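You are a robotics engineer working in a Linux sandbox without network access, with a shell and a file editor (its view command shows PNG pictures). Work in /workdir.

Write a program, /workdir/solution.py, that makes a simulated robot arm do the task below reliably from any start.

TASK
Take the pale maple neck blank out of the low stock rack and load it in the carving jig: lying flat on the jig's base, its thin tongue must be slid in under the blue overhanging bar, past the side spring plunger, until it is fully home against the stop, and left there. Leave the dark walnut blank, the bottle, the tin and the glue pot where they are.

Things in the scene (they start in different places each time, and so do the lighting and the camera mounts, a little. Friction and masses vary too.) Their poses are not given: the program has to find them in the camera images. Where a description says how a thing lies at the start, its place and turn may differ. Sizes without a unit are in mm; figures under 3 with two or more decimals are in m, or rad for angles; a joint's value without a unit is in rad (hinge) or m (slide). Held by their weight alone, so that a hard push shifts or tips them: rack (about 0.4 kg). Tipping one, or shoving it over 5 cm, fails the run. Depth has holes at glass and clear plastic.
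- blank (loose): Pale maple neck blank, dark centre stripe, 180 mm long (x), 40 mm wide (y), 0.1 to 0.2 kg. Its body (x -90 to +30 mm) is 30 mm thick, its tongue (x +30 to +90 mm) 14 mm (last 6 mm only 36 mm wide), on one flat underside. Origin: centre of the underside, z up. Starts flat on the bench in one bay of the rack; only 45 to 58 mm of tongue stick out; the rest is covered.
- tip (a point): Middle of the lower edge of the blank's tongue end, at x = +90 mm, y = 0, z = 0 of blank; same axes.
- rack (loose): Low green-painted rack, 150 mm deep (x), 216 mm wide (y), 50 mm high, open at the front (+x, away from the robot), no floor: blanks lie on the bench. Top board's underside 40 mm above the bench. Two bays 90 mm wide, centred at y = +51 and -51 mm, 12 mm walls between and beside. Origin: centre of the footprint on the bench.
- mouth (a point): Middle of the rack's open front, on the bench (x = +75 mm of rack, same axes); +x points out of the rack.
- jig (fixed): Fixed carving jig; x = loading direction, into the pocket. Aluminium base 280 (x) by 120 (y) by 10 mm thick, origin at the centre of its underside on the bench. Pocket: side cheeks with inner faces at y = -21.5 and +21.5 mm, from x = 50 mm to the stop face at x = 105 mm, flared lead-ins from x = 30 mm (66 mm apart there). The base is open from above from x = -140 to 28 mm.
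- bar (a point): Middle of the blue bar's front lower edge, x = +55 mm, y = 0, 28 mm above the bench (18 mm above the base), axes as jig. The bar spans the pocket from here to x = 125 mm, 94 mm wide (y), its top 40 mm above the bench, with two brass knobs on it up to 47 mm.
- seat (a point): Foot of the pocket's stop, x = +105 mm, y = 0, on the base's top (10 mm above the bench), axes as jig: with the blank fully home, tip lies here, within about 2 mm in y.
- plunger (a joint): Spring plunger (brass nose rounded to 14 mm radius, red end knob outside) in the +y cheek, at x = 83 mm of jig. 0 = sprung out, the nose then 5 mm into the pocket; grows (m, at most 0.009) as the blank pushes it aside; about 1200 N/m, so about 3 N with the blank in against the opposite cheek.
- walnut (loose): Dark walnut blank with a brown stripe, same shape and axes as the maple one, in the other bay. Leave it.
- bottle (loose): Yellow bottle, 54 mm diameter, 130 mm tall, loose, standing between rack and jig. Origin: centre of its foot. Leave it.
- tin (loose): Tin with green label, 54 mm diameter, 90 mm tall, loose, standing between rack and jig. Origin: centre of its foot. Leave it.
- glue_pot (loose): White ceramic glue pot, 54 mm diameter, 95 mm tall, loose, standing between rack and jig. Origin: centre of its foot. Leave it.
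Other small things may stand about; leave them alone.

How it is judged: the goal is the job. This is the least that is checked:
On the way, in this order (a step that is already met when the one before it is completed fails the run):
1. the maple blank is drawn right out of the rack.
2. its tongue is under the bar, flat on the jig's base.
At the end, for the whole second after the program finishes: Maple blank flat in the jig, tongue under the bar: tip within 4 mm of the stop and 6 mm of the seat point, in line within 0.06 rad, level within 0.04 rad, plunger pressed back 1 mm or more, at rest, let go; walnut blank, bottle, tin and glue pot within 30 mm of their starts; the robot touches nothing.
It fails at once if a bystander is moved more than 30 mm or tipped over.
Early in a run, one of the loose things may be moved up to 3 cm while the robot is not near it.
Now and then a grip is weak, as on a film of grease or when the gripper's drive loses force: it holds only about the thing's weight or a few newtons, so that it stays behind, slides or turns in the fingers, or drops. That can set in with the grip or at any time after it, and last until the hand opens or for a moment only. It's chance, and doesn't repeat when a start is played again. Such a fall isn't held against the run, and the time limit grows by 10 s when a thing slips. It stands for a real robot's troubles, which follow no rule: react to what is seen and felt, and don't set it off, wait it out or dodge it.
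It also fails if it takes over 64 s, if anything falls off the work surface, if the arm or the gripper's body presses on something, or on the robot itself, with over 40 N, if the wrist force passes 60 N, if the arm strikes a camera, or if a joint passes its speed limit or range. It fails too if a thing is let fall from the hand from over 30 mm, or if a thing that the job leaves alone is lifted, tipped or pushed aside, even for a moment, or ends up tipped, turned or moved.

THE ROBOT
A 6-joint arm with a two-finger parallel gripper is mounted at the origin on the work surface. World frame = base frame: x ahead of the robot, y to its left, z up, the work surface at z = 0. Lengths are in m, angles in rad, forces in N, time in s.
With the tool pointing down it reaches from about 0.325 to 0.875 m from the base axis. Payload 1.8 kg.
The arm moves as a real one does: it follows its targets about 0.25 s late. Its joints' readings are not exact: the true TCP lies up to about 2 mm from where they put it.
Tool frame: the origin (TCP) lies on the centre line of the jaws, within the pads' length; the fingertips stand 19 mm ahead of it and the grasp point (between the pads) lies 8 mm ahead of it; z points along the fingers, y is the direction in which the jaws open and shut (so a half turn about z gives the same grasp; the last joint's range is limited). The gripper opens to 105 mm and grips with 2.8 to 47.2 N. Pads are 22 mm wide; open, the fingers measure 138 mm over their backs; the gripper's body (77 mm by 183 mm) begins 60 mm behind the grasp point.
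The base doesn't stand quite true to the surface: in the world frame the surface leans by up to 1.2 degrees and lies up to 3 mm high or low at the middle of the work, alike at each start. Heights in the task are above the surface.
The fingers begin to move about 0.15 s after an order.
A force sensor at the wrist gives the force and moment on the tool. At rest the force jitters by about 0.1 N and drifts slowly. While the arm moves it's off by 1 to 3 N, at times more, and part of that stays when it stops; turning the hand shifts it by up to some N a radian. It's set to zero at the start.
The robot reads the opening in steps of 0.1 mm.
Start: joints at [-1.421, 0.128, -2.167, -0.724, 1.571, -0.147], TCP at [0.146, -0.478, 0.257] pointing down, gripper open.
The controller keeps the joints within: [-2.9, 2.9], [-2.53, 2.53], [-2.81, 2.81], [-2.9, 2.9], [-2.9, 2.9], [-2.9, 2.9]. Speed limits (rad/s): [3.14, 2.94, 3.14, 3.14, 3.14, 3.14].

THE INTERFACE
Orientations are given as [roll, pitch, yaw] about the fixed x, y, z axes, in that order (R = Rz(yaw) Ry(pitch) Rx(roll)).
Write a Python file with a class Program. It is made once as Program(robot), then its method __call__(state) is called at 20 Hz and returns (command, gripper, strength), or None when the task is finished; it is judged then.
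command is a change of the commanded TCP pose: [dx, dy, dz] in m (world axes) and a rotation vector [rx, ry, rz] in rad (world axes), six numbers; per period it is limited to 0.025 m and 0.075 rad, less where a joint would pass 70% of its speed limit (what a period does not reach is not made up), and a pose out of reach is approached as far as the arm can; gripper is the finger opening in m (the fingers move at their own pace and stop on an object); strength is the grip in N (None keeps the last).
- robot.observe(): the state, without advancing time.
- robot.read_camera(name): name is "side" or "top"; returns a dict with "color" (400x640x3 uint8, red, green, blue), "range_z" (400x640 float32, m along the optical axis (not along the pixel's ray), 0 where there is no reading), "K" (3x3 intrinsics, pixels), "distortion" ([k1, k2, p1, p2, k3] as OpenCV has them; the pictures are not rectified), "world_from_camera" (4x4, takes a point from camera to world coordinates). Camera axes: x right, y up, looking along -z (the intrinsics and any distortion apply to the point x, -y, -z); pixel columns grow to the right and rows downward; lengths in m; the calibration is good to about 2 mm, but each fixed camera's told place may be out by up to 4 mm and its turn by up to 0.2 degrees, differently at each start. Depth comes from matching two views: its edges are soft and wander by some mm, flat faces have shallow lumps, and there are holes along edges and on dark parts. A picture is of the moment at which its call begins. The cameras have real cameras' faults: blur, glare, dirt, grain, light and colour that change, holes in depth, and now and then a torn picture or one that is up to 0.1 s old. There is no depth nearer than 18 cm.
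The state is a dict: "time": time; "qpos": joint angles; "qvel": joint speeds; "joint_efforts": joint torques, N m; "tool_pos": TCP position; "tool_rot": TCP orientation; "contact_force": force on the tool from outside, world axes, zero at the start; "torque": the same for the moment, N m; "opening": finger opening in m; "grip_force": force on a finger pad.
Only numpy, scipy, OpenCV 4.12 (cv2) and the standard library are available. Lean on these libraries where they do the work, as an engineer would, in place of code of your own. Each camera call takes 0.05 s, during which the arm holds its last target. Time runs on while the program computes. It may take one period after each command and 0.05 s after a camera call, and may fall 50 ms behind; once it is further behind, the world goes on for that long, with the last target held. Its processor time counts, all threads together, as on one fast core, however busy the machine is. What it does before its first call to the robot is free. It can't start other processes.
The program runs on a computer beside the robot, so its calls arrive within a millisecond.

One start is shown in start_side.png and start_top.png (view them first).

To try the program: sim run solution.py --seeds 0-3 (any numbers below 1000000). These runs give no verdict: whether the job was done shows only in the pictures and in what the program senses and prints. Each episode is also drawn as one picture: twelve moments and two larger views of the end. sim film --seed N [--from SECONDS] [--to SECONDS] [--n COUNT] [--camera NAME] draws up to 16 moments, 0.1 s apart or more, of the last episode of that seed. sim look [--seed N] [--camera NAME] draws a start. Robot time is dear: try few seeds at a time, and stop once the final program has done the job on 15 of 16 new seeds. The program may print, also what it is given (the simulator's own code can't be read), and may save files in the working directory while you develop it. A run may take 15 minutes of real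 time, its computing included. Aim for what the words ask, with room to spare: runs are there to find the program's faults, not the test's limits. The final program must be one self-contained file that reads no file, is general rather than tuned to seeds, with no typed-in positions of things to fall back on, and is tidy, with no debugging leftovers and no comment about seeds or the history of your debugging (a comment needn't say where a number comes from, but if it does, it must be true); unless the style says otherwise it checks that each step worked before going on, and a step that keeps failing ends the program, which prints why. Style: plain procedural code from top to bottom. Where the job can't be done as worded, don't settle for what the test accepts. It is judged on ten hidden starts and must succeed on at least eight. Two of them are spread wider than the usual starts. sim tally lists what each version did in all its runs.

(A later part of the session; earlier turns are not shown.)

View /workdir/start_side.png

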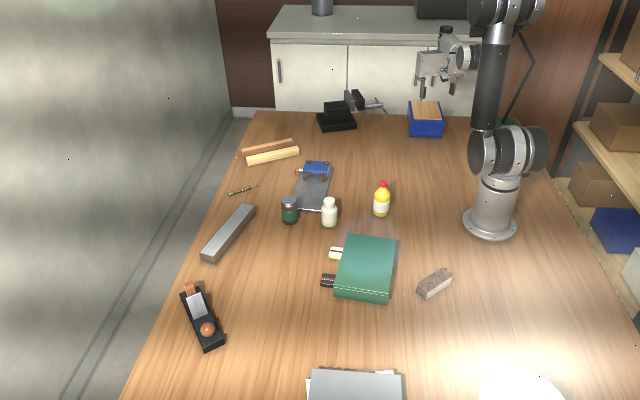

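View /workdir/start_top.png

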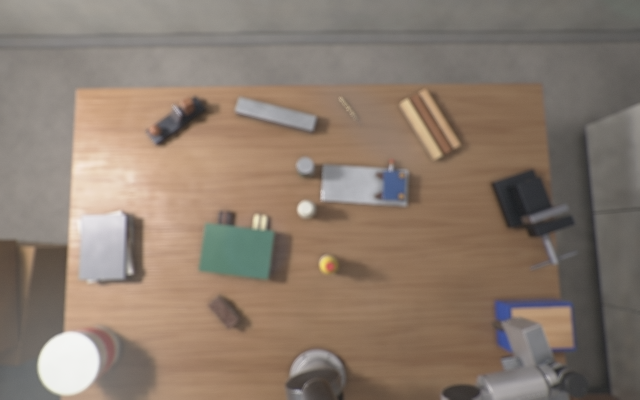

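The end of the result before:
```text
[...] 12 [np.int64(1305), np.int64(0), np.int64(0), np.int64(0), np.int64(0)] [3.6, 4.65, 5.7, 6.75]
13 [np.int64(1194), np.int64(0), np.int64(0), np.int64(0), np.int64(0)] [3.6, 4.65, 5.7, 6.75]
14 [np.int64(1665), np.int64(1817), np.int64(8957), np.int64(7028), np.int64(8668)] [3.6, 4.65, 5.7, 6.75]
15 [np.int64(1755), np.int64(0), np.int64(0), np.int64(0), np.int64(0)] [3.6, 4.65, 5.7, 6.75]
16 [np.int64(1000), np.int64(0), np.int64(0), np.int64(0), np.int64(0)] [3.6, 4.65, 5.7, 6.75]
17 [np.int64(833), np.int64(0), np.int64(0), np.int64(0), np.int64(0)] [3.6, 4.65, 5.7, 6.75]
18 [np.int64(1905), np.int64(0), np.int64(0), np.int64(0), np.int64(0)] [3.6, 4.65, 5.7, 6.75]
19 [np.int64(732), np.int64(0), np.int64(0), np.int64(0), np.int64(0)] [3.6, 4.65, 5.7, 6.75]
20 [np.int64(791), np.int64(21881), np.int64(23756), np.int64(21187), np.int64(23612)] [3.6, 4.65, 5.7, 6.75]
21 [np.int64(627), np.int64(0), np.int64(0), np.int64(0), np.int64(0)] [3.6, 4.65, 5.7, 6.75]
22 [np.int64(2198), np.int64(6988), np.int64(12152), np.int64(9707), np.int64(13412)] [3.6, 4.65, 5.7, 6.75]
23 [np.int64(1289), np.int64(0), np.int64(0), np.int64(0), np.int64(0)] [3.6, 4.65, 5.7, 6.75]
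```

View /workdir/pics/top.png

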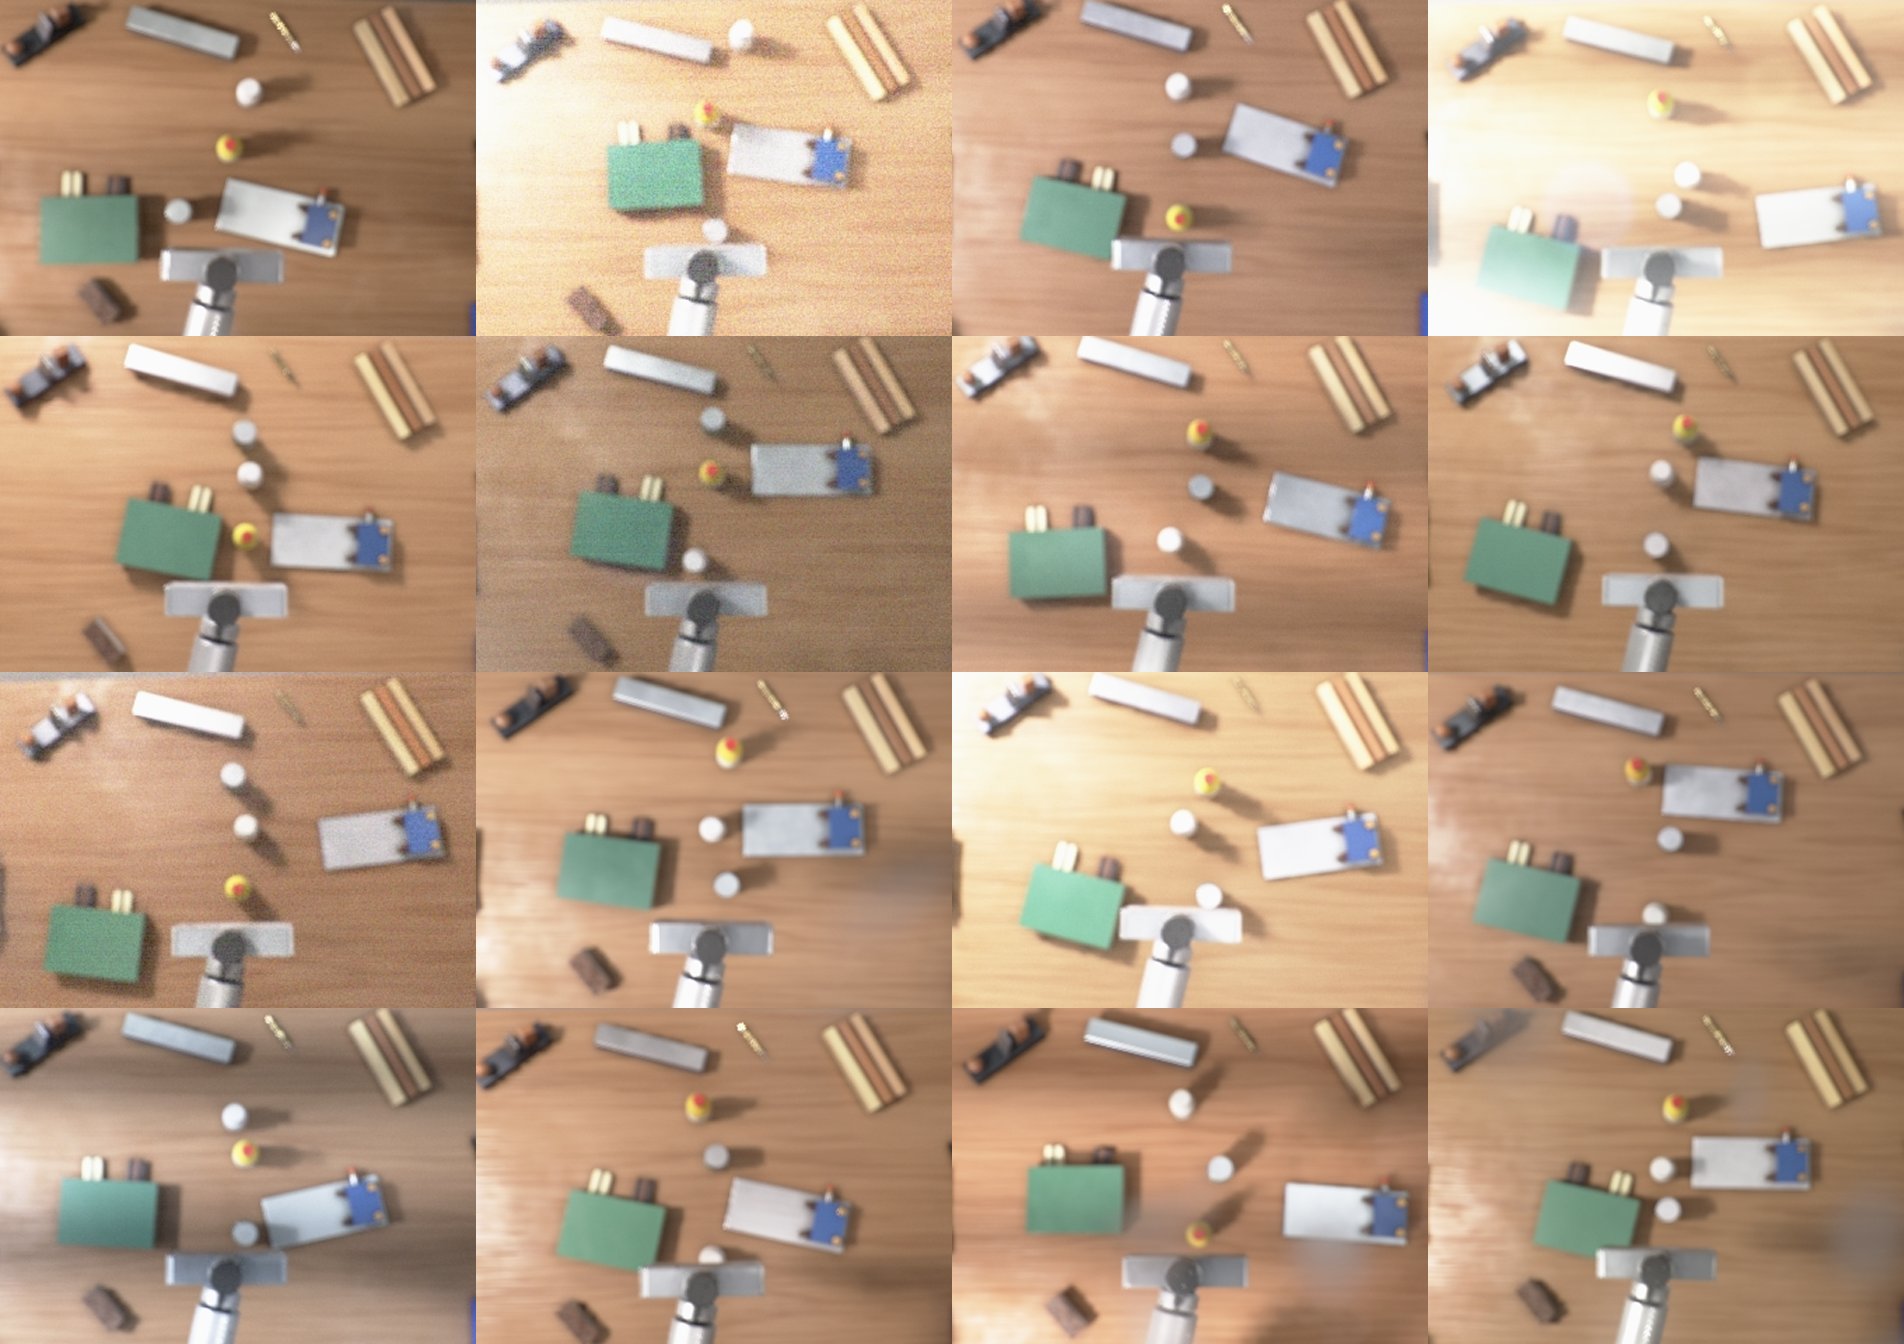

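```bash
cd /workdir; cat > per.py <<'E'
import cv2
import numpy as np
from scipy import ndimage
from scipy.optimize import least_squares
from scipy.spatial.transform import Rotation
from scipy.special import expit
from types import SimpleNamespace

cv2.setNumThreads(1)
class Failure(Exception): pass

def turn(angle):
    c, s = np.cos(angle), np.sin(angle)
    return np.array([[c, -s], [s, c]])

def wrap(angle):
    return (angle + np.pi) % (2 * np.pi) - np.pi

def to_local(pose, xy):
    return (np.asarray(xy) - pose[:2]) @ turn(pose[2])

def shifted(pose, x, y=0.0, angle=0.0):
    return np.r_[pose[:2] + turn(pose[2]) @ [x, y], pose[2] + angle]

def mean_depth(frames):
    depth = np.array([f["range_z"] for f in frames])
    return depth.sum(0) / np.maximum((depth > 0).sum(0), 1).astype(np.float32)

def calibrate(frames):
    first = frames[0]
    rows, cols = first["range_z"].shape
    K = first["K"]
    pixels = np.dstack(np.meshgrid(np.arange(cols), np.arange(rows))).astype(np.float32)
    flat = cv2.undistortPoints(pixels.reshape(-1, 1, 2), K, np.array(first["distortion"])).reshape(rows, cols, 2)
    mount = first["world_from_camera"]
    rays = np.dstack([flat[..., 0], -flat[..., 1], -np.ones((rows, cols))]) @ mount[:3, :3].T
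    depth = mean_depth(frames)[::3, ::3]
    points = mount[:3, 3] + (rays[::3, ::3] * depth[..., None])[depth > 0]
    reach = np.hypot(points[:, 0], points[:, 1])
    points = points[(abs(points[:, 2]) < 0.025) & (reach > 0.25) & (reach < 0.9) & (points[:, 0] > 0.2)]
    design = np.c_[points[:, :2], np.ones(len(points))]
    keep = np.ones(len(points), bool)
    for _ in range(6):
        plane = np.linalg.lstsq(design[keep], points[keep, 2], rcond=None)[0]
        error = points[:, 2] - design @ plane
        keep = abs(error) < 2.2 * error[keep].std()
    lean = Rotation.from_rotvec([plane[1], -plane[0], 0])
    origin = np.array([0, 0, plane[2]])
    return SimpleNamespace(lean=lean, origin=origin, eye=lean.inv().apply(mount[:3, 3] - origin),
                           rays=(rays @ lean.as_matrix()).astype(np.float32))

def make_view(camera, frames):
    depth = mean_depth(frames)
    points = camera.eye.astype(np.float32) + camera.rays * depth[..., None]
    a, b, c = (f["color"] for f in frames[-3:])
    color = np.maximum(np.minimum(a, b), np.minimum(np.maximum(a, b), c)).astype(np.float32)
    arm = cv2.dilate(((points[..., 2] > 0.16) & (depth > 0)).astype(np.uint8), np.ones((9, 9), np.uint8)) > 0
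    reach = np.hypot(points[..., 0], points[..., 1])
    valid = (depth > 0) & ~arm & (reach > 0.25) & (reach < 0.95) & (points[..., 0] > 0.15)
    height = np.where(valid, points[..., 2], 0)
    smooth = cv2.GaussianBlur(color, (0, 0), 1.0) + 8
    return SimpleNamespace(eye=camera.eye, rays=camera.rays, color=color, xy=points[..., :2], valid=valid, height=height,
                           tint=smooth / smooth.sum(2, keepdims=True))

def blobs(mask, least):
    count, labels, stats, _ = cv2.connectedComponentsWithStats(mask.astype(np.uint8))
    return [labels == k for k in np.argsort(-stats[:, 4]) if k and stats[k, 4] >= least]

def rectangle(xy):
    """centre, direction of long side, long, short"""
    centre, (a, b), degrees = cv2.minAreaRect(np.float32(xy))
    return np.r_[centre, np.radians(degrees) + (np.pi / 2 if b > a else 0)], max(a, b), min(a, b)

def on_plane(view, mask, height):
    rays = view.rays[mask]
    return view.eye[:2] + rays[:, :2] * ((height - view.eye[2]) / rays[:, 2:])

def pixels_near(view, pose, x0, x1, y0, y1):
    x, y = view.xy[..., 0] - np.float32(pose[0]), view.xy[..., 1] - np.float32(pose[1])
    c, s = np.float32(np.cos(pose[2])), np.float32(np.sin(pose[2]))
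    u, v = c * x + s * y, c * y - s * x
    return view.valid & (u > x0) & (u < x1) & (v > y0) & (v < y1)

def fit_faces(view, guess, faces, mask, shades, fixed=(), turn_weight=0.0):
    """faces: (x0, x1, y0, y1, height), bottom to top."""
    planes = {f[4]: on_plane(view, mask, f[4]) for f in faces}
    base = to_local(guess, view.xy[mask]) * 10
    seen = shades[mask]
    def cover(pose, face, blur):
        u, v = to_local(pose, planes[face[4]]).T
        return (expit((u - face[0]) / blur) - expit((u - face[1]) / blur)) * (expit((v - face[2]) / blur) - expit((v - face[3]) / blur))
    def misfit(p):
        pose = shifted(guess, p[0] / 1000, p[1] / 1000, p[2] / 100)
        free, columns = np.ones(len(seen)), []
        for face in faces[::-1]:
            part = cover(pose, face, 0.0025 * np.exp(p[3] / 10))
            columns.append(free * part)
            free = free * (1 - part)
        design = np.column_stack(columns + [free, free * base[:, 0], free * base[:, 1]])
        paint = np.linalg.solve(design.T @ design + 1e-3 * np.eye(design.shape[1]), design.T @ seen)
        return (design @ paint - seen).ravel()
    scale = 1.5 * np.median(abs(misfit(np.zeros(4)))) + 1e-9
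    fit = least_squares(lambda p: misfit(p) / scale, np.zeros(4), loss="soft_l1", max_nfev=15, xtol=1e-2, ftol=1e-4, diff_step=None)
    p = fit.x
    global LAST; LAST=(p, fit.nfev, 1-fit.fun.var()*scale**2/seen.var(0).mean())
    return shifted(guess, p[0] / 1000, p[1] / 1000, p[2] / 100)

def find_rack(view):
    green = view.tint[..., 1] - view.tint[..., 0] > 0.01
    for blob in blobs(green & (abs(view.height - 0.05) < 0.012), 1200):
        pose, long, short = rectangle(view.xy[blob])
        if abs(long - 0.216) < 0.03 and abs(short - 0.15) < 0.03:
            pose[2] += np.pi / 2
            if turn(pose[2])[:, 0] @ pose[:2] < 0:
                pose[2] += np.pi
            pose[2] = wrap(pose[2])
            mask = pixels_near(view, pose, -0.095, 0.095, -0.128, 0.128) & (view.height < 0.065)
            mask &= ~pixels_near(view, pose, -0.06, 0.06, -0.093, 0.093)
            return fit_faces(view, pose, [(-0.075, 0.075, -0.108, 0.108, 0.05)], mask, chroma(view))
    raise Failure("the rack is not to be seen")

def chroma(view):
    color = view.color + 8
    return (color / color.sum(2, keepdims=True))[..., ::2]

JIG_FACES=[(-.14,.14,-.06,.06,.010),(.03,.06,.024,.040,.025),(.03,.06,-.040,-.024,.025),(.055,.125,-.047,.047,.04)]
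def find_jig(view):
    blue = view.tint[..., 2] - view.tint[..., 0] > 0.1
    for blob in blobs(blue & (abs(view.height - 0.04) < 0.012), 200):
        pose, long, short = rectangle(view.xy[blob])
        if abs(long - 0.094) > 0.025 or abs(short - 0.07) > 0.025:
            continue
        near = pixels_near(view, pose, -0.25, 0.25, -0.25, 0.25)
        xy, plate = view.xy[near][::3], (abs(view.height[near] - 0.011) < 0.006)[::3]
        def score(guess):
            u, v = to_local(guess, xy).T
            return plate[(u > -0.14) & (u < 0.02) & (abs(v) < 0.06)].mean()
        guess = max((shifted(np.r_[pose[:2], a], -0.09) for a in np.arange(-np.pi, np.pi, 0.04)), key=score)
        if score(guess) > 0.6:
            for _ in range(2):
                tall = cv2.dilate((view.height > 0.06).astype(np.uint8), np.ones((7, 7), np.uint8)) > 0
                mask = pixels_near(view, guess, -0.158, 0.158, -0.078, 0.078) & ~tall & ~pixels_near(view, guess, -0.12, 0.02, -0.042, 0.042)
                guess = fit_faces(view, guess, JIG_FACES, mask, chroma(view))
            return guess
    raise Failure("the jig is not to be seen")
E
cat > t1.py <<'E'
import pickle,time,per
from per import *
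np.set_printoptions(precision=4,suppress=True,linewidth=200)
def ortho(view,fr,cam,pose,h,x0,x1,y0,y1,res,img=None):
    X,Y=np.meshgrid(np.arange(x0,x1,res),np.arange(y1,y0,-res))
    P=np.c_[np.c_[X.ravel(),Y.ravel()]@turn(pose[2]).T+pose[:2],np.full(X.size,h)]
    W=cam.lean.apply(P)+cam.origin; T=fr['world_from_camera']; C=(W-T[:3,3])@T[:3,:3]*[1,-1,-1]
    uv=cv2.projectPoints(C,np.zeros(3),np.zeros(3),fr['K'],np.array(fr['distortion']))[0].reshape(*X.shape,2).astype(np.float32)
    return cv2.remap(view.color if img is None else img,uv,None,cv2.INTER_CUBIC)[...,::-1]
if __name__=='__main__':
  J=[];Rk=[]
  for i in range(24):
    d=pickle.load(open(f'data/s{i}.pkl','rb')); fr=d['top'][:4]
    t=time.process_time(); cam=calibrate(fr); t1=time.process_time(); v=make_view(cam,fr); t2=time.process_time()
    r=find_rack(v); lr=per.LAST; t3=time.process_time(); j=find_jig(v); t4=time.process_time()
    print(i,r,lr[0].round(1),j,per.LAST,np.diff([t,t1,t2,t3,t4]).round(2))
    J.append(ortho(v,fr[0],cam,j,.01,-.17,.17,-.09,.09,.00075)); Rk.append(ortho(v,fr[0],cam,r,.014,0.03,.16,-.13,.13,.00075))
  cv2.imwrite('pics/a.png',np.vstack([np.hstack(J[k:k+4]) for k in range(0,24,4)]).clip(0,255).astype(np.uint8))
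  cv2.imwrite('pics/b.png',np.vstack([np.hstack(Rk[k:k+8]) for k in range(0,24,8)]).clip(0,255).astype(np.uint8))
E
OMP_NUM_THREADS=1 python3 t1.py
```

View /workdir/pics/a.png

View /workdir/pics/b.png

```text
0 [ 0.4061  0.1691 -0.2452] [-0.6 -3.  -0.1  4.7] [ 0.5993 -0.131  -1.3187] (array([ 0.1421, -0.3283,  0.1149,  7.3659]), 6, np.float64(0.8697448619271829)) [0.1  0.03 0.06 0.24]
1 [0.4139 0.3587 0.1034] [-0.6 -3.3 -1.1  4.3] [ 0.582  -0.2664 -1.8658] (array([ 0.2305, -0.1223,  0.0451,  5.9941]), 6, np.float64(0.8985628511547108)) [0.07 0.03 0.05 0.27]
2 [ 0.4209  0.1941 -0.2197] [ 0.8 -1.5 -0.4  4.8] [ 0.5925 -0.1693 -1.2426] (array([-0.0305,  0.006 ,  0.0037,  4.8454]), 5, np.float64(0.8631862931858975)) [0.05 0.03 0.05 0.26]
3 [ 0.4058  0.1611 -0.0373] [ 1.1 -3.8 -1.8  4.2] [ 0.5968 -0.194  -1.7521] (array([-0.0094, -0.0549,  0.0264,  5.7351]), 6, np.float64(0.891636114272403)) [0.04 0.02 0.03 0.17]
4 [ 0.51    0.2257 -0.2264] [-1.2 -3.1 -0.   4.4] [ 0.5416 -0.2976 -1.2436] (array([-0.0278, -0.0486,  0.0372,  6.295 ]), 6, np.float64(0.8902694808814025)) [0.04 0.02 0.03 0.18]
5 [ 0.389   0.3185 -0.1455] [ 0.1 -3.5  0.6  5.4] [ 0.5528 -0.1514 -1.6749] (array([-0.0559,  0.0383, -0.0251,  7.6352]), 6, np.float64(0.8713522785400417)) [0.04 0.02 0.04 0.18]
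6 [ 0.3808  0.2253 -0.1021] [ 3.  -2.9  0.9  3.9] [ 0.544  -0.137  -1.9302] (array([ 0.0149, -0.0811,  0.0372,  5.6195]), 5, np.float64(0.8465506315776099)) [0.04 0.02 0.04 0.17]
7 [ 0.4739  0.1673 -0.1666] [-1.1 -1.5 -0.3  3.9] [ 0.5762 -0.1955 -1.2198] (array([-0.0372, -0.0244,  0.0214,  5.7037]), 6, np.float64(0.8983760061100892)) [0.04 0.02 0.04 0.17]
8 [0.3765 0.3069 0.0466] [ 1.2 -3.2 -0.4  4.3] [ 0.4138 -0.1226 -1.7798] (array([ 0.0983, -0.0592,  0.015 ,  5.9709]), 6, np.float64(0.8648363992798209)) [0.04 0.02 0.04 0.17]
9 [0.5193 0.1279 0.0346] [-3.7 -1.4  1.7  3.6] [ 0.5583 -0.186  -1.7296] (array([ 0.0493, -0.0072,  0.0264,  4.2837]), 5, np.float64(0.8807527715947275)) [0.06 0.03 0.05 0.26]
10 [ 0.3825  0.2463 -0.1992] [ 1.9 -2.6  0.1  4.5] [ 0.5656 -0.2453 -1.8635] (array([ 0.0046, -0.2241,  0.1067,  6.5444]), 6, np.float64(0.8795291124118727)) [0.05 0.03 0.03 0.16]
11 [ 0.2982  0.3218 -0.2131] [ 0.  -1.9  3.6  6. ] [ 0.4121 -0.3486 -1.4603] (array([-0.0452,  0.0603, -0.0605,  6.1453]), 6, np.float64(0.8936719216083915)) [0.04 0.02 0.04 0.17]
12 [ 0.4433  0.1417 -0.1844] [-1.4 -3.8 -1.9  4.2] [ 0.4387 -0.2308 -1.6158] (array([-0.0043,  0.0433, -0.028 ,  5.1734]), 6, np.float64(0.8741283424013905)) [0.04 0.02 0.04 0.17]
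13 [ 0.4629  0.2072 -0.163 ] [-0.3 -4.3 -1.1 10.8] [ 0.6017 -0.2338 -1.5762] (array([-0.0375,  0.0335, -0.0112,  6.2955]), 6, np.float64(0.8815163494644291)) [0.04 0.02 0.05 0.16]
14 [0.362  0.2828 0.0802] [ 0.8 -3.7 -0.6  5.7] [ 0.4968 -0.3346 -1.7931] (array([ 0.0493, -0.0669,  0.0454,  5.7626]), 6, np.float64(0.9035922160754637)) [0.04 0.02 0.04 0.17]
15 [ 0.3757  0.3431 -0.2328] [-1.6 -2.7 -0.2  5.2] [ 0.5543 -0.1979 -1.6761] (array([ 0.1961,  0.0066, -0.0012,  4.9381]), 5, np.float64(0.8855423108460481)) [0.04 0.02 0.03 0.16]
16 [ 0.3061  0.3357 -0.1254] [ 1.5 -3.3 -0.2  6.2] [ 0.5355 -0.3296 -1.4725] (array([-0.0089, -0.084 ,  0.0172,  5.99  ]), 6, np.float64(0.8782282337492862)) [0.05 0.02 0.04 0.17]
17 [ 0.4394  0.2509 -0.1098] [ 2.  -2.1 -0.3  4.5] [ 0.5426 -0.1934 -1.5422] (array([-0.084 , -0.0954,  0.0465,  6.1631]), 5, np.float64(0.8774947301916776)) [0.04 0.02 0.03 0.16]
18 [ 0.3444  0.2746 -0.222 ] [ 0.7 -5.7  0.1  4.1] [ 0.498  -0.2985 -1.4125] (array([ 0.0146, -0.1092,  0.0312,  5.8612]), 6, np.float64(0.8672947348322418)) [0.05 0.02 0.03 0.17]
19 [ 0.3947  0.2982 -0.2185] [ 0.8 -3.4  1.   5.1] [ 0.6472 -0.1487 -1.6387] (array([-0.0136, -0.0749,  0.0437,  5.5651]), 6, np.float64(0.8919618093150309)) [0.04 0.02 0.03 0.16]
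20 [ 0.4283  0.2689 -0.0475] [ 0.4 -4.9 -1.3  4.6] [ 0.4298 -0.2247 -1.3596] (array([ 0.0414,  0.133 , -0.1265,  6.026 ]), 6, np.float64(0.8677598227248157)) [0.04 0.02 0.03 0.17]
21 [ 0.4183  0.2109 -0.2139] [ 1.6 -4.9  0.   4. ] [ 0.4458 -0.1886 -1.8013] (array([-0.0238, -0.0506,  0.0028,  5.4035]), 5, np.float64(0.8742904748811666)) [0.04 0.02 0.03 0.16]
22 [0.4735 0.2608 0.0028] [ 1.3 -1.9  0.9  5.6] [ 0.4347 -0.3459 -1.6603] (array([ 0.181 , -0.1143, -0.0824,  3.0582]), 5, np.float64(0.8333112495093927)) [0.04 0.02 0.04 0.18]
23 [ 0.3997  0.1684 -0.2088] [ 1.1 -3.1 -0.1  4.1] [ 0.5439 -0.2092 -1.5663] (array([ 0.0142, -0.072 ,  0.0227,  5.6011]), 6, np.float64(0.9009253053488293)) [0.05 0.02 0.03 0.2 ]
```

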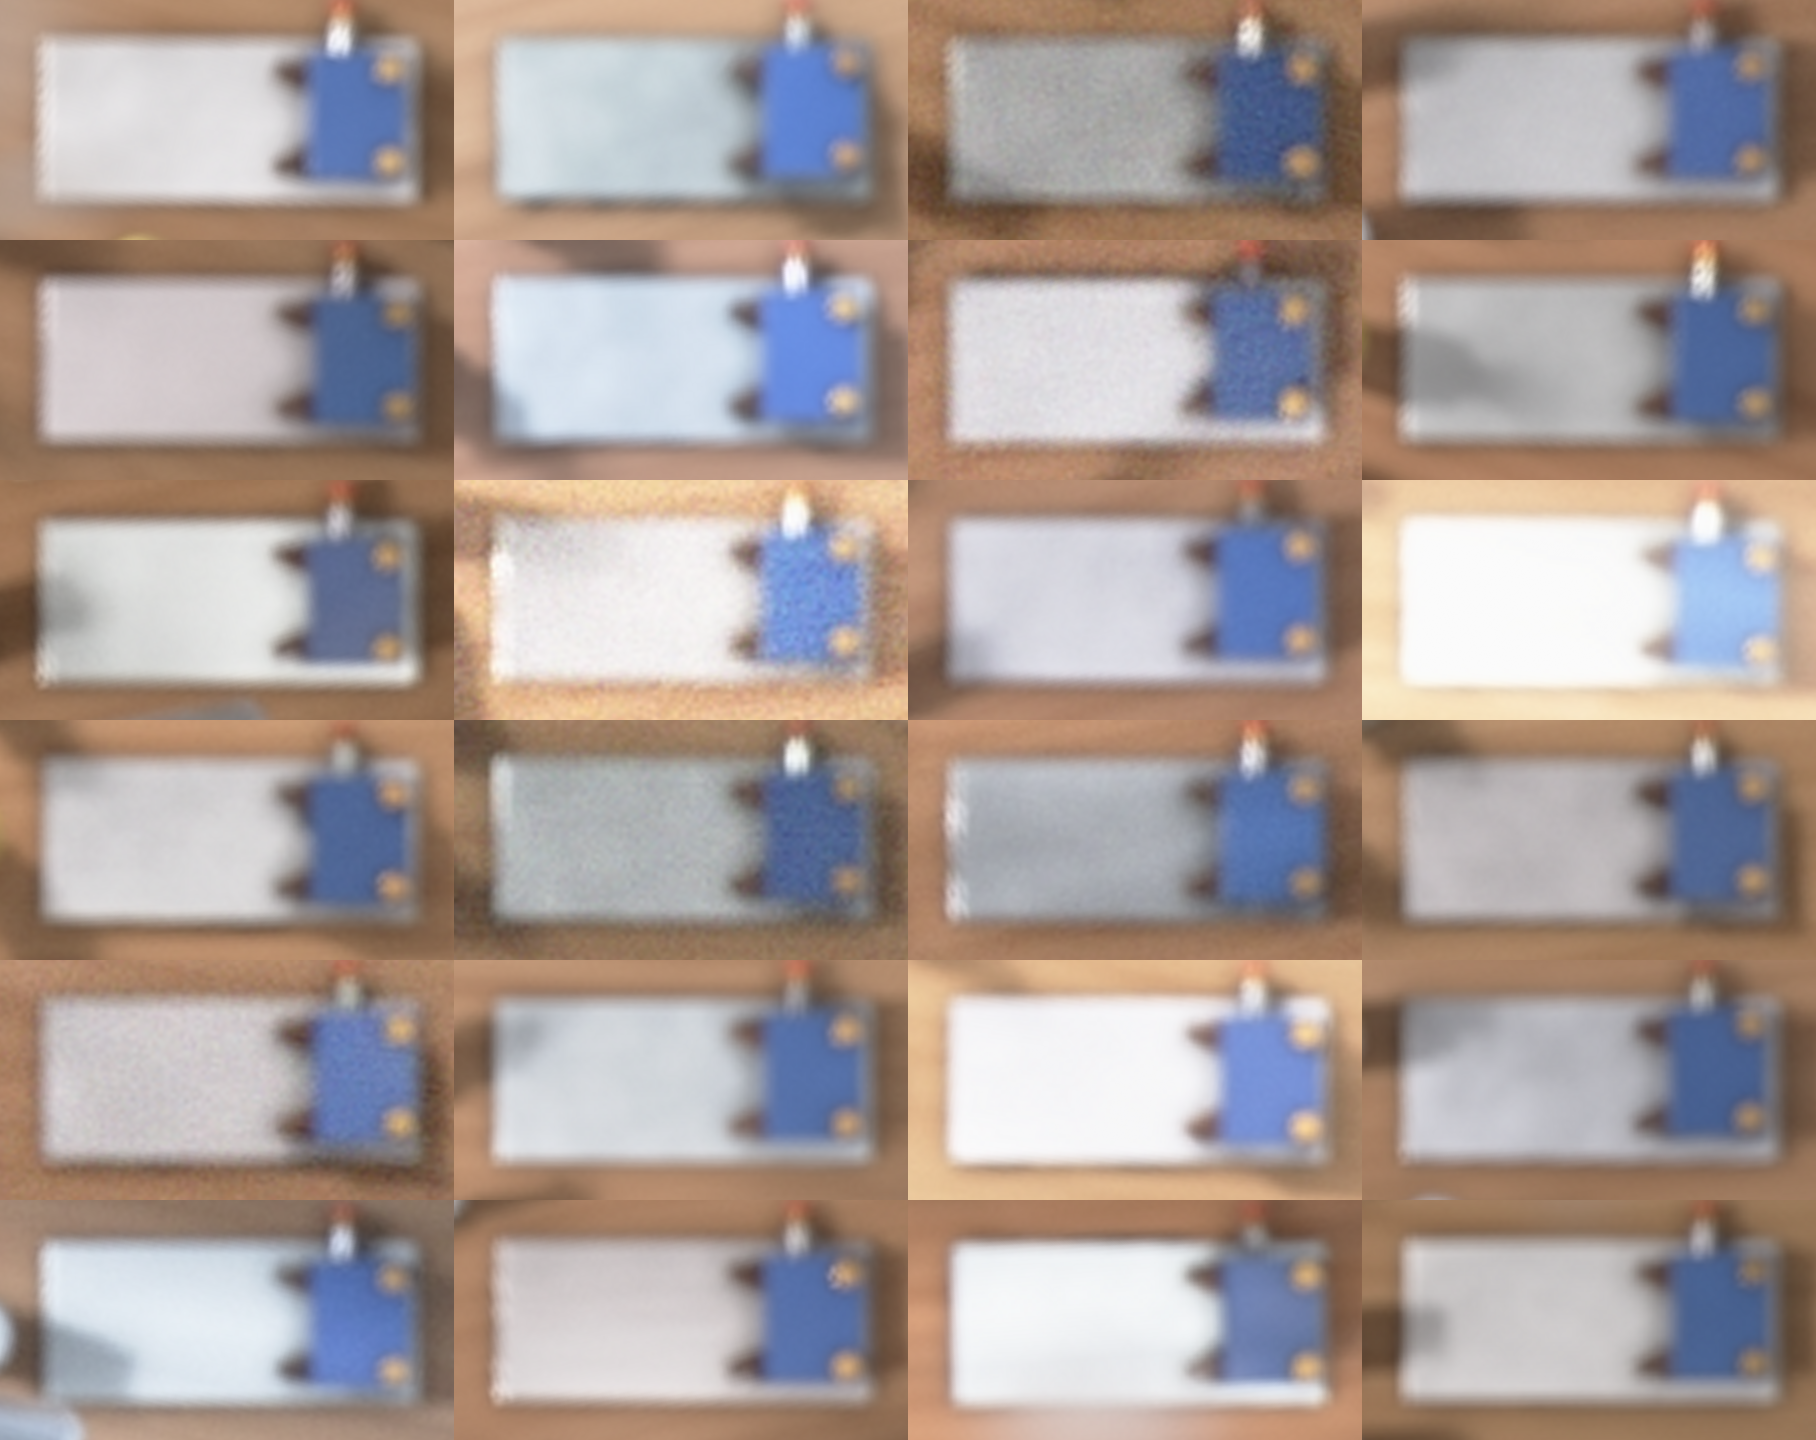

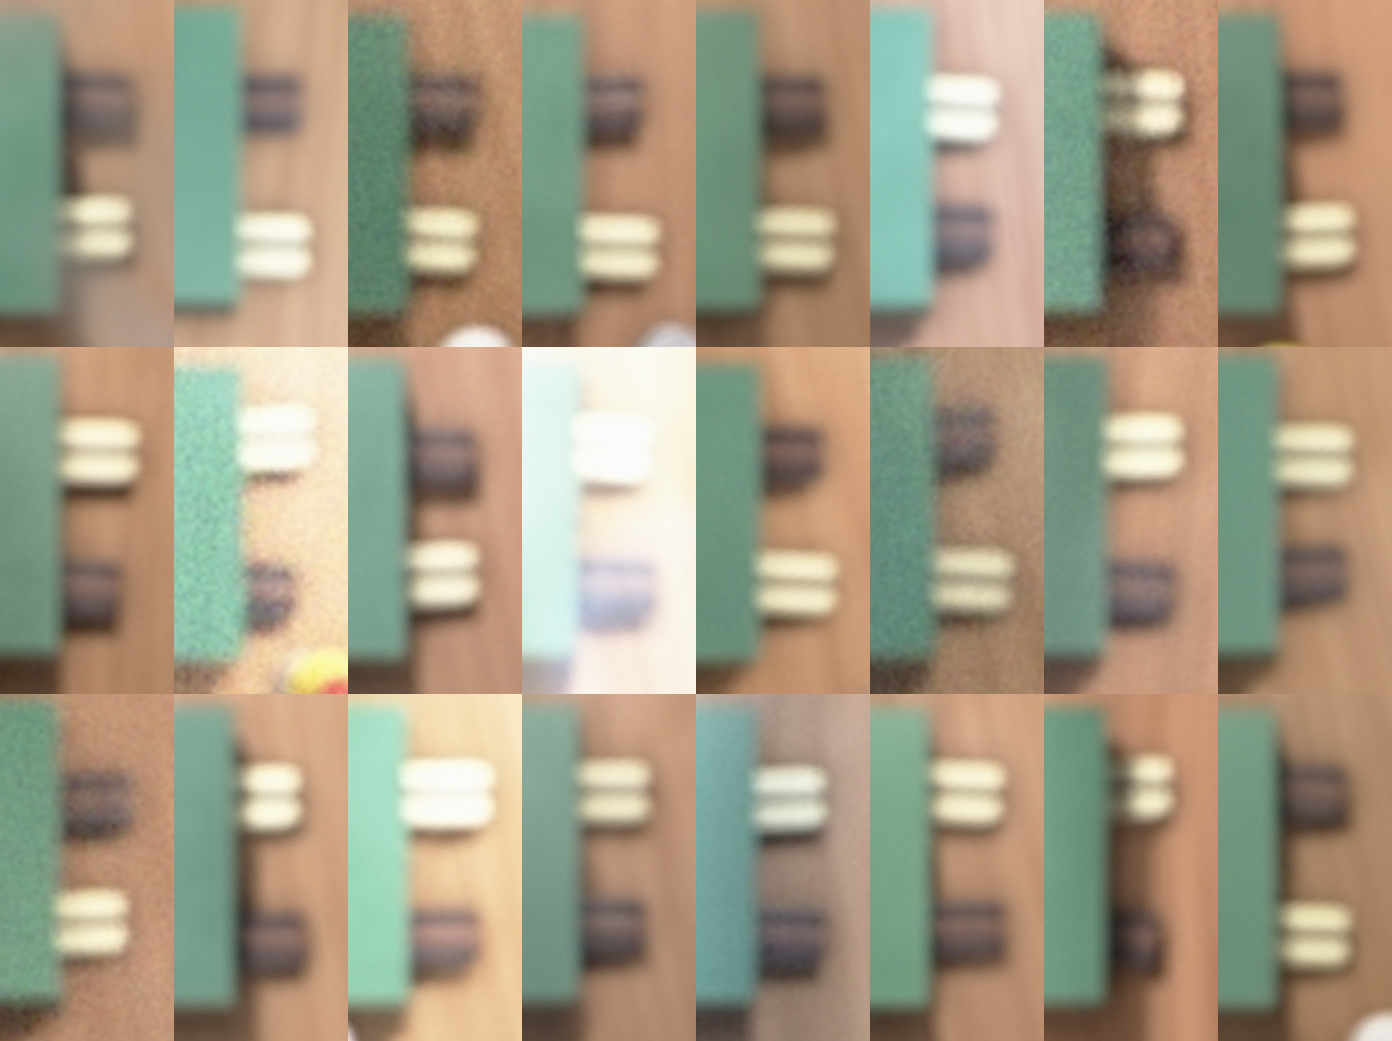

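```bash
cd /workdir; cat >> per.py <<'E'

def brightness(view):
    return (view.color / 255) ** 2.2

TONGUE=[(.03,.089,-.02,.02,.014),(.03,.089,-.003,.003,.014)]
def find_tongue(view, rack):
    light = view.color.mean(2)
    bays = [pixels_near(view, rack, 0.085, 0.115, y - 0.02, y + 0.02) for y in (0.051, -0.051)]
    y = 0.051 if light[bays[0]].mean() > light[bays[1]].mean() else -0.051
    guess = shifted(rack, 0.075 + 0.052 - 0.09, y)
    for _ in range(2):
        mask = pixels_near(view, guess, 0.052, 0.11, -0.035, 0.035) & (view.height < 0.025)
        tip = shifted(guess,0.07)
        faces=[(-.1,.019,-.02,.02,.014),(-.1,.019,-.003,.003,.014)]
        guess = shifted(fit_faces(view, tip, faces, mask, brightness(view)),-.07)
    return guess

def find_standing(view):
    out=[]
    for blob in blobs(view.height > 0.066, 60):
        h=np.percentile(view.height[blob],95)
        top=blob&(view.height>0.066)
        xy=view.xy[top]
        c,r=cv2.minEnclosingCircle(xy)
        out.append(np.r_[xy.mean(0),h,r,np.array(c)-xy.mean(0),blob.sum()])
    return out
E
cat > t2.py <<'E'
from t1 import *
for i in range(24):
    d=pickle.load(open(f'data/s{i}.pkl','rb')); fr=d['top'][:4]
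    cam=calibrate(fr); v=make_view(cam,fr)
    r=find_rack(v); j=find_jig(v); b=find_tongue(v,r); L=per.LAST
    tip=shifted(b,.09)
    print(i,'tip',(to_local(r,tip[:2])*1000).round(1),round(b[2]-r[2],3),round(L[2],2))
    lane=np.r_[shifted(r,.075,to_local(r,tip[:2])[1])]
    for s in find_standing(v):
        a=to_local(lane,s[:2])*1000; c=to_local(j,s[:2])*1000
        if -40<a[0]<260 and abs(a[1])<140: print('      lane',a.round(),(s[2:6]*1000).round(),s[6])
        if -220<c[0]<100 and abs(c[1])<140: print('                       jig',c.round(),(s[2:6]*1000).round(),s[6])
    m=pixels_near(v,lane,.07,.3,-.04,.04)&(v.height>.012)
    if m.any(): print('      lane blocked at',to_local(lane,v.xy[m])[:,0].min().round(3))
    if 't0' in d:
        v0=make_view(cam,[d['t0']]*3); 
        try:
            r0=find_rack(v0); b0=find_tongue(v0,r0); s0=np.array(find_standing(v0))
            print('      moved rack',((r0-r)*1000).round(),'tip',((shifted(b0,.09)-tip)*1000).round(),[int(1000*np.hypot(*(s0[:,:2]-s[:2]).T).min()) for s in find_standing(v)])
        except Failure as e: print(e)
E
OMP_NUM_THREADS=1 python3 t2.py
```

```text
0 tip [123.8 -51.4] -0.012 0.49
                       jig [ -71. -120.] [126.  27.   1.  -2.] 235.0
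      lane [ -21. -136.] [93. 26. -0.  0.] 202.0
      lane [241. -12.] [93. 22.  4.  1.] 147.0
                       jig [-133.  135.] [93. 22.  4.  1.] 147.0
      lane blocked at 0.216
1 tip [129.9 -54.1] -0.027 0.96
2 tip [122.9 -51. ] -0.073 0.96
      lane [237. -70.] [94. 27.  5.  0.] 207.0
                       jig [-186. -125.] [126.  26.   0.  -1.] 203.0
      lane [ 49. -95.] [97. 19.  1.  0.] 117.0
                       jig [-210.  -16.] [97. 19.  1.  0.] 117.0
      lane blocked at 0.223
3 tip [128.9 -55.7] -0.052 0.96
      lane [194. -86.] [128.  29.   3.   1.] 206.0
                       jig [-213.   34.] [128.  29.   3.   1.] 206.0
      lane [ 60. -87.] [92. 26.  1.  1.] 191.0
                       jig [-193.  -98.] [92. 26.  1.  1.] 191.0
4 tip [129.8 -49.6] -0.035 0.98
      lane [ 131. -117.] [91. 28.  4.  1.] 173.0
      lane blocked at 0.238
5 tip [124.1  48.4] -0.059 0.93
                       jig [-208.   -0.] [127.  28.   3.   4.] 220.0
                       jig [-127.  126.] [93. 28.  4. -4.] 204.0
                       jig [-112. -127.] [97. 23. -0.  0.] 136.0
6 tip [131.6  53.3] -0.017 0.78
                       jig [-201.  102.] [90. 28.  2.  1.] 220.0
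7 tip [128.9 -44.7] 0.041 0.96
      lane [  -5. -121.] [127.  28.   2.   0.] 211.0
                       jig [-197.    8.] [127.  28.   2.   0.] 211.0
      lane [ 130. -109.] [92. 26.  4. -1.] 187.0
                       jig [-141.  131.] [92. 26.  4. -1.] 187.0
      lane blocked at 0.255
8 tip [130.1  51.9] -0.031 0.96
                       jig [-148.  120.] [127.  27.   3.  -0.] 210.0
      moved rack [ 0. -0. -0.] tip [-1. -0. -1.] [16, 1, 1, 20, 2, 0, 0]
9 tip [99.4 53.6] 0.399 0.67
                       jig [-202.   59.] [127.  26.   6.   1.] 199.0
      lane blocked at 0.233
      moved rack [ 0. -0.  7.] tip [  34.   11. -409.] [23, 1, 4, 1, 0, 1, 0]
10 tip [122.6 -49.8] 0.033 0.56
      moved rack [-0. -1.  0.] tip [-0.  0. 14.] [11, 1, 3, 0, 2, 1, 3]
11 tip [132.8  56.3] -0.201 0.74
      moved rack [ 3. -0. 14.] tip [ -7.   1. 172.] [14, 2, 4, 1, 0, 2, 1]
12 tip [133.  -47.9] -0.052 0.97
      lane [188. -74.] [90. 27.  5.  1.] 203.0
      lane [ -37. -121.] [125.  25.  -0.  -0.] 185.0
                       jig [-200.    2.] [125.  25.  -0.  -0.] 185.0
      lane [ 100. -105.] [96. 23.  1.  2.] 141.0
                       jig [-197.  140.] [96. 23.  1.  2.] 141.0
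      lane blocked at 0.193
      moved rack [-0.  0. -3.] tip [ 0. -0. -1.] [15, 2, 1, 0, 0, 3, 0]
13 tip [133.1 -45.5] -0.067 0.96
      lane [  81. -139.] [126.  26.   3.   1.] 186.0
      lane [ 201. -125.] [90. 26.  3. -2.] 171.0
      lane blocked at 0.276
      moved rack [ 0. -0.  3.] tip [ 1.  0. 11.] [17, 0, 3, 1, 2, 0, 1]
14 tip [130.4  56.9] 0.013 0.95
      moved rack [-0. -0.  1.] tip [1. 0. 0.] [12, 0, 2, 0, 0, 0, 4]
15 tip [128.1  48.8] -0.035 0.97
                       jig [-176.  108.] [128.  29.   7.  -3.] 193.0
      moved rack [ 0. -0.  1.] tip [-0.  0. -1.] [19, 0, 3, 0, 2, 1, 0]
16 tip [123.3 -39.6] 0.024 0.95
      moved rack [ 0.  0. -4.] tip [0. 0. 6.] [14, 2, 2, 0, 0, 1, 0]
17 tip [122.2  54.2] 0.018 0.84
                       jig [-179. -125.] [93. 26.  0. -0.] 195.0
                       jig [-209.    1.] [95. 24. -0.  1.] 157.0
      moved rack [ 0. -0.  1.] tip [-0.  0.  6.] [12, 0, 2, 0, 2, 3, 1]
18 tip [136.8  57.1] -0.017 0.89
      moved rack [-0. -0.  1.] tip [ -0.  -0. -11.] [14, 2, 1, 2, 0, 3, 4]
19 tip [122.1  57.7] -0.011 0.96
                       jig [-199.   23.] [129.  28.   7.  -1.] 215.0
                       jig [-114. -122.] [90. 24.  1.  1.] 171.0
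      moved rack [-0. -0. -1.] tip [-0.  0.  3.] [20, 2, 2, 1, 0, 0, 8]
20 tip [124.4  53.5] 0.027 0.95
                       jig [-193.   -7.] [91. 26. -1. -1.] 200.0
      moved rack [-0. -0. -1.] tip [ 2.  1. 18.] [16, 2, 3, 4, 1, 0, 1]
21 tip [126.6  55.6] -0.061 0.96
                       jig [-191.   91.] [92. 27.  2. -1.] 208.0
      moved rack [-0.  0. -5.] tip [ 0. -0. -1.] [16, 2, 1, 3, 1, 2]
22 tip [126.   61.7] 0.023 0.55
      moved rack [-0.  0. -3.] tip [ -0.  -0. -24.] [17, 2, 1, 14, 0, 2, 2]
23 tip [125.4 -51.1] -0.046 0.97
      lane [220. -89.] [126.  29.   7.  -0.] 196.0
                       jig [-178.  117.] [126.  29.   7.  -0.] 196.0
      lane [  -7. -125.] [92. 24.  0. -1.] 166.0
                       jig [-192. -113.] [92. 24.  0. -1.] 166.0
      lane [ 79. -89.] [95. 21.  1. -1.] 124.0
                       jig [-209.  -22.] [95. 21.  1. -1.] 124.0
      moved rack [-0. -0. -4.] tip [ 0. -0.  2.] [17, 1, 0, 2, 1, 2, 0]
```

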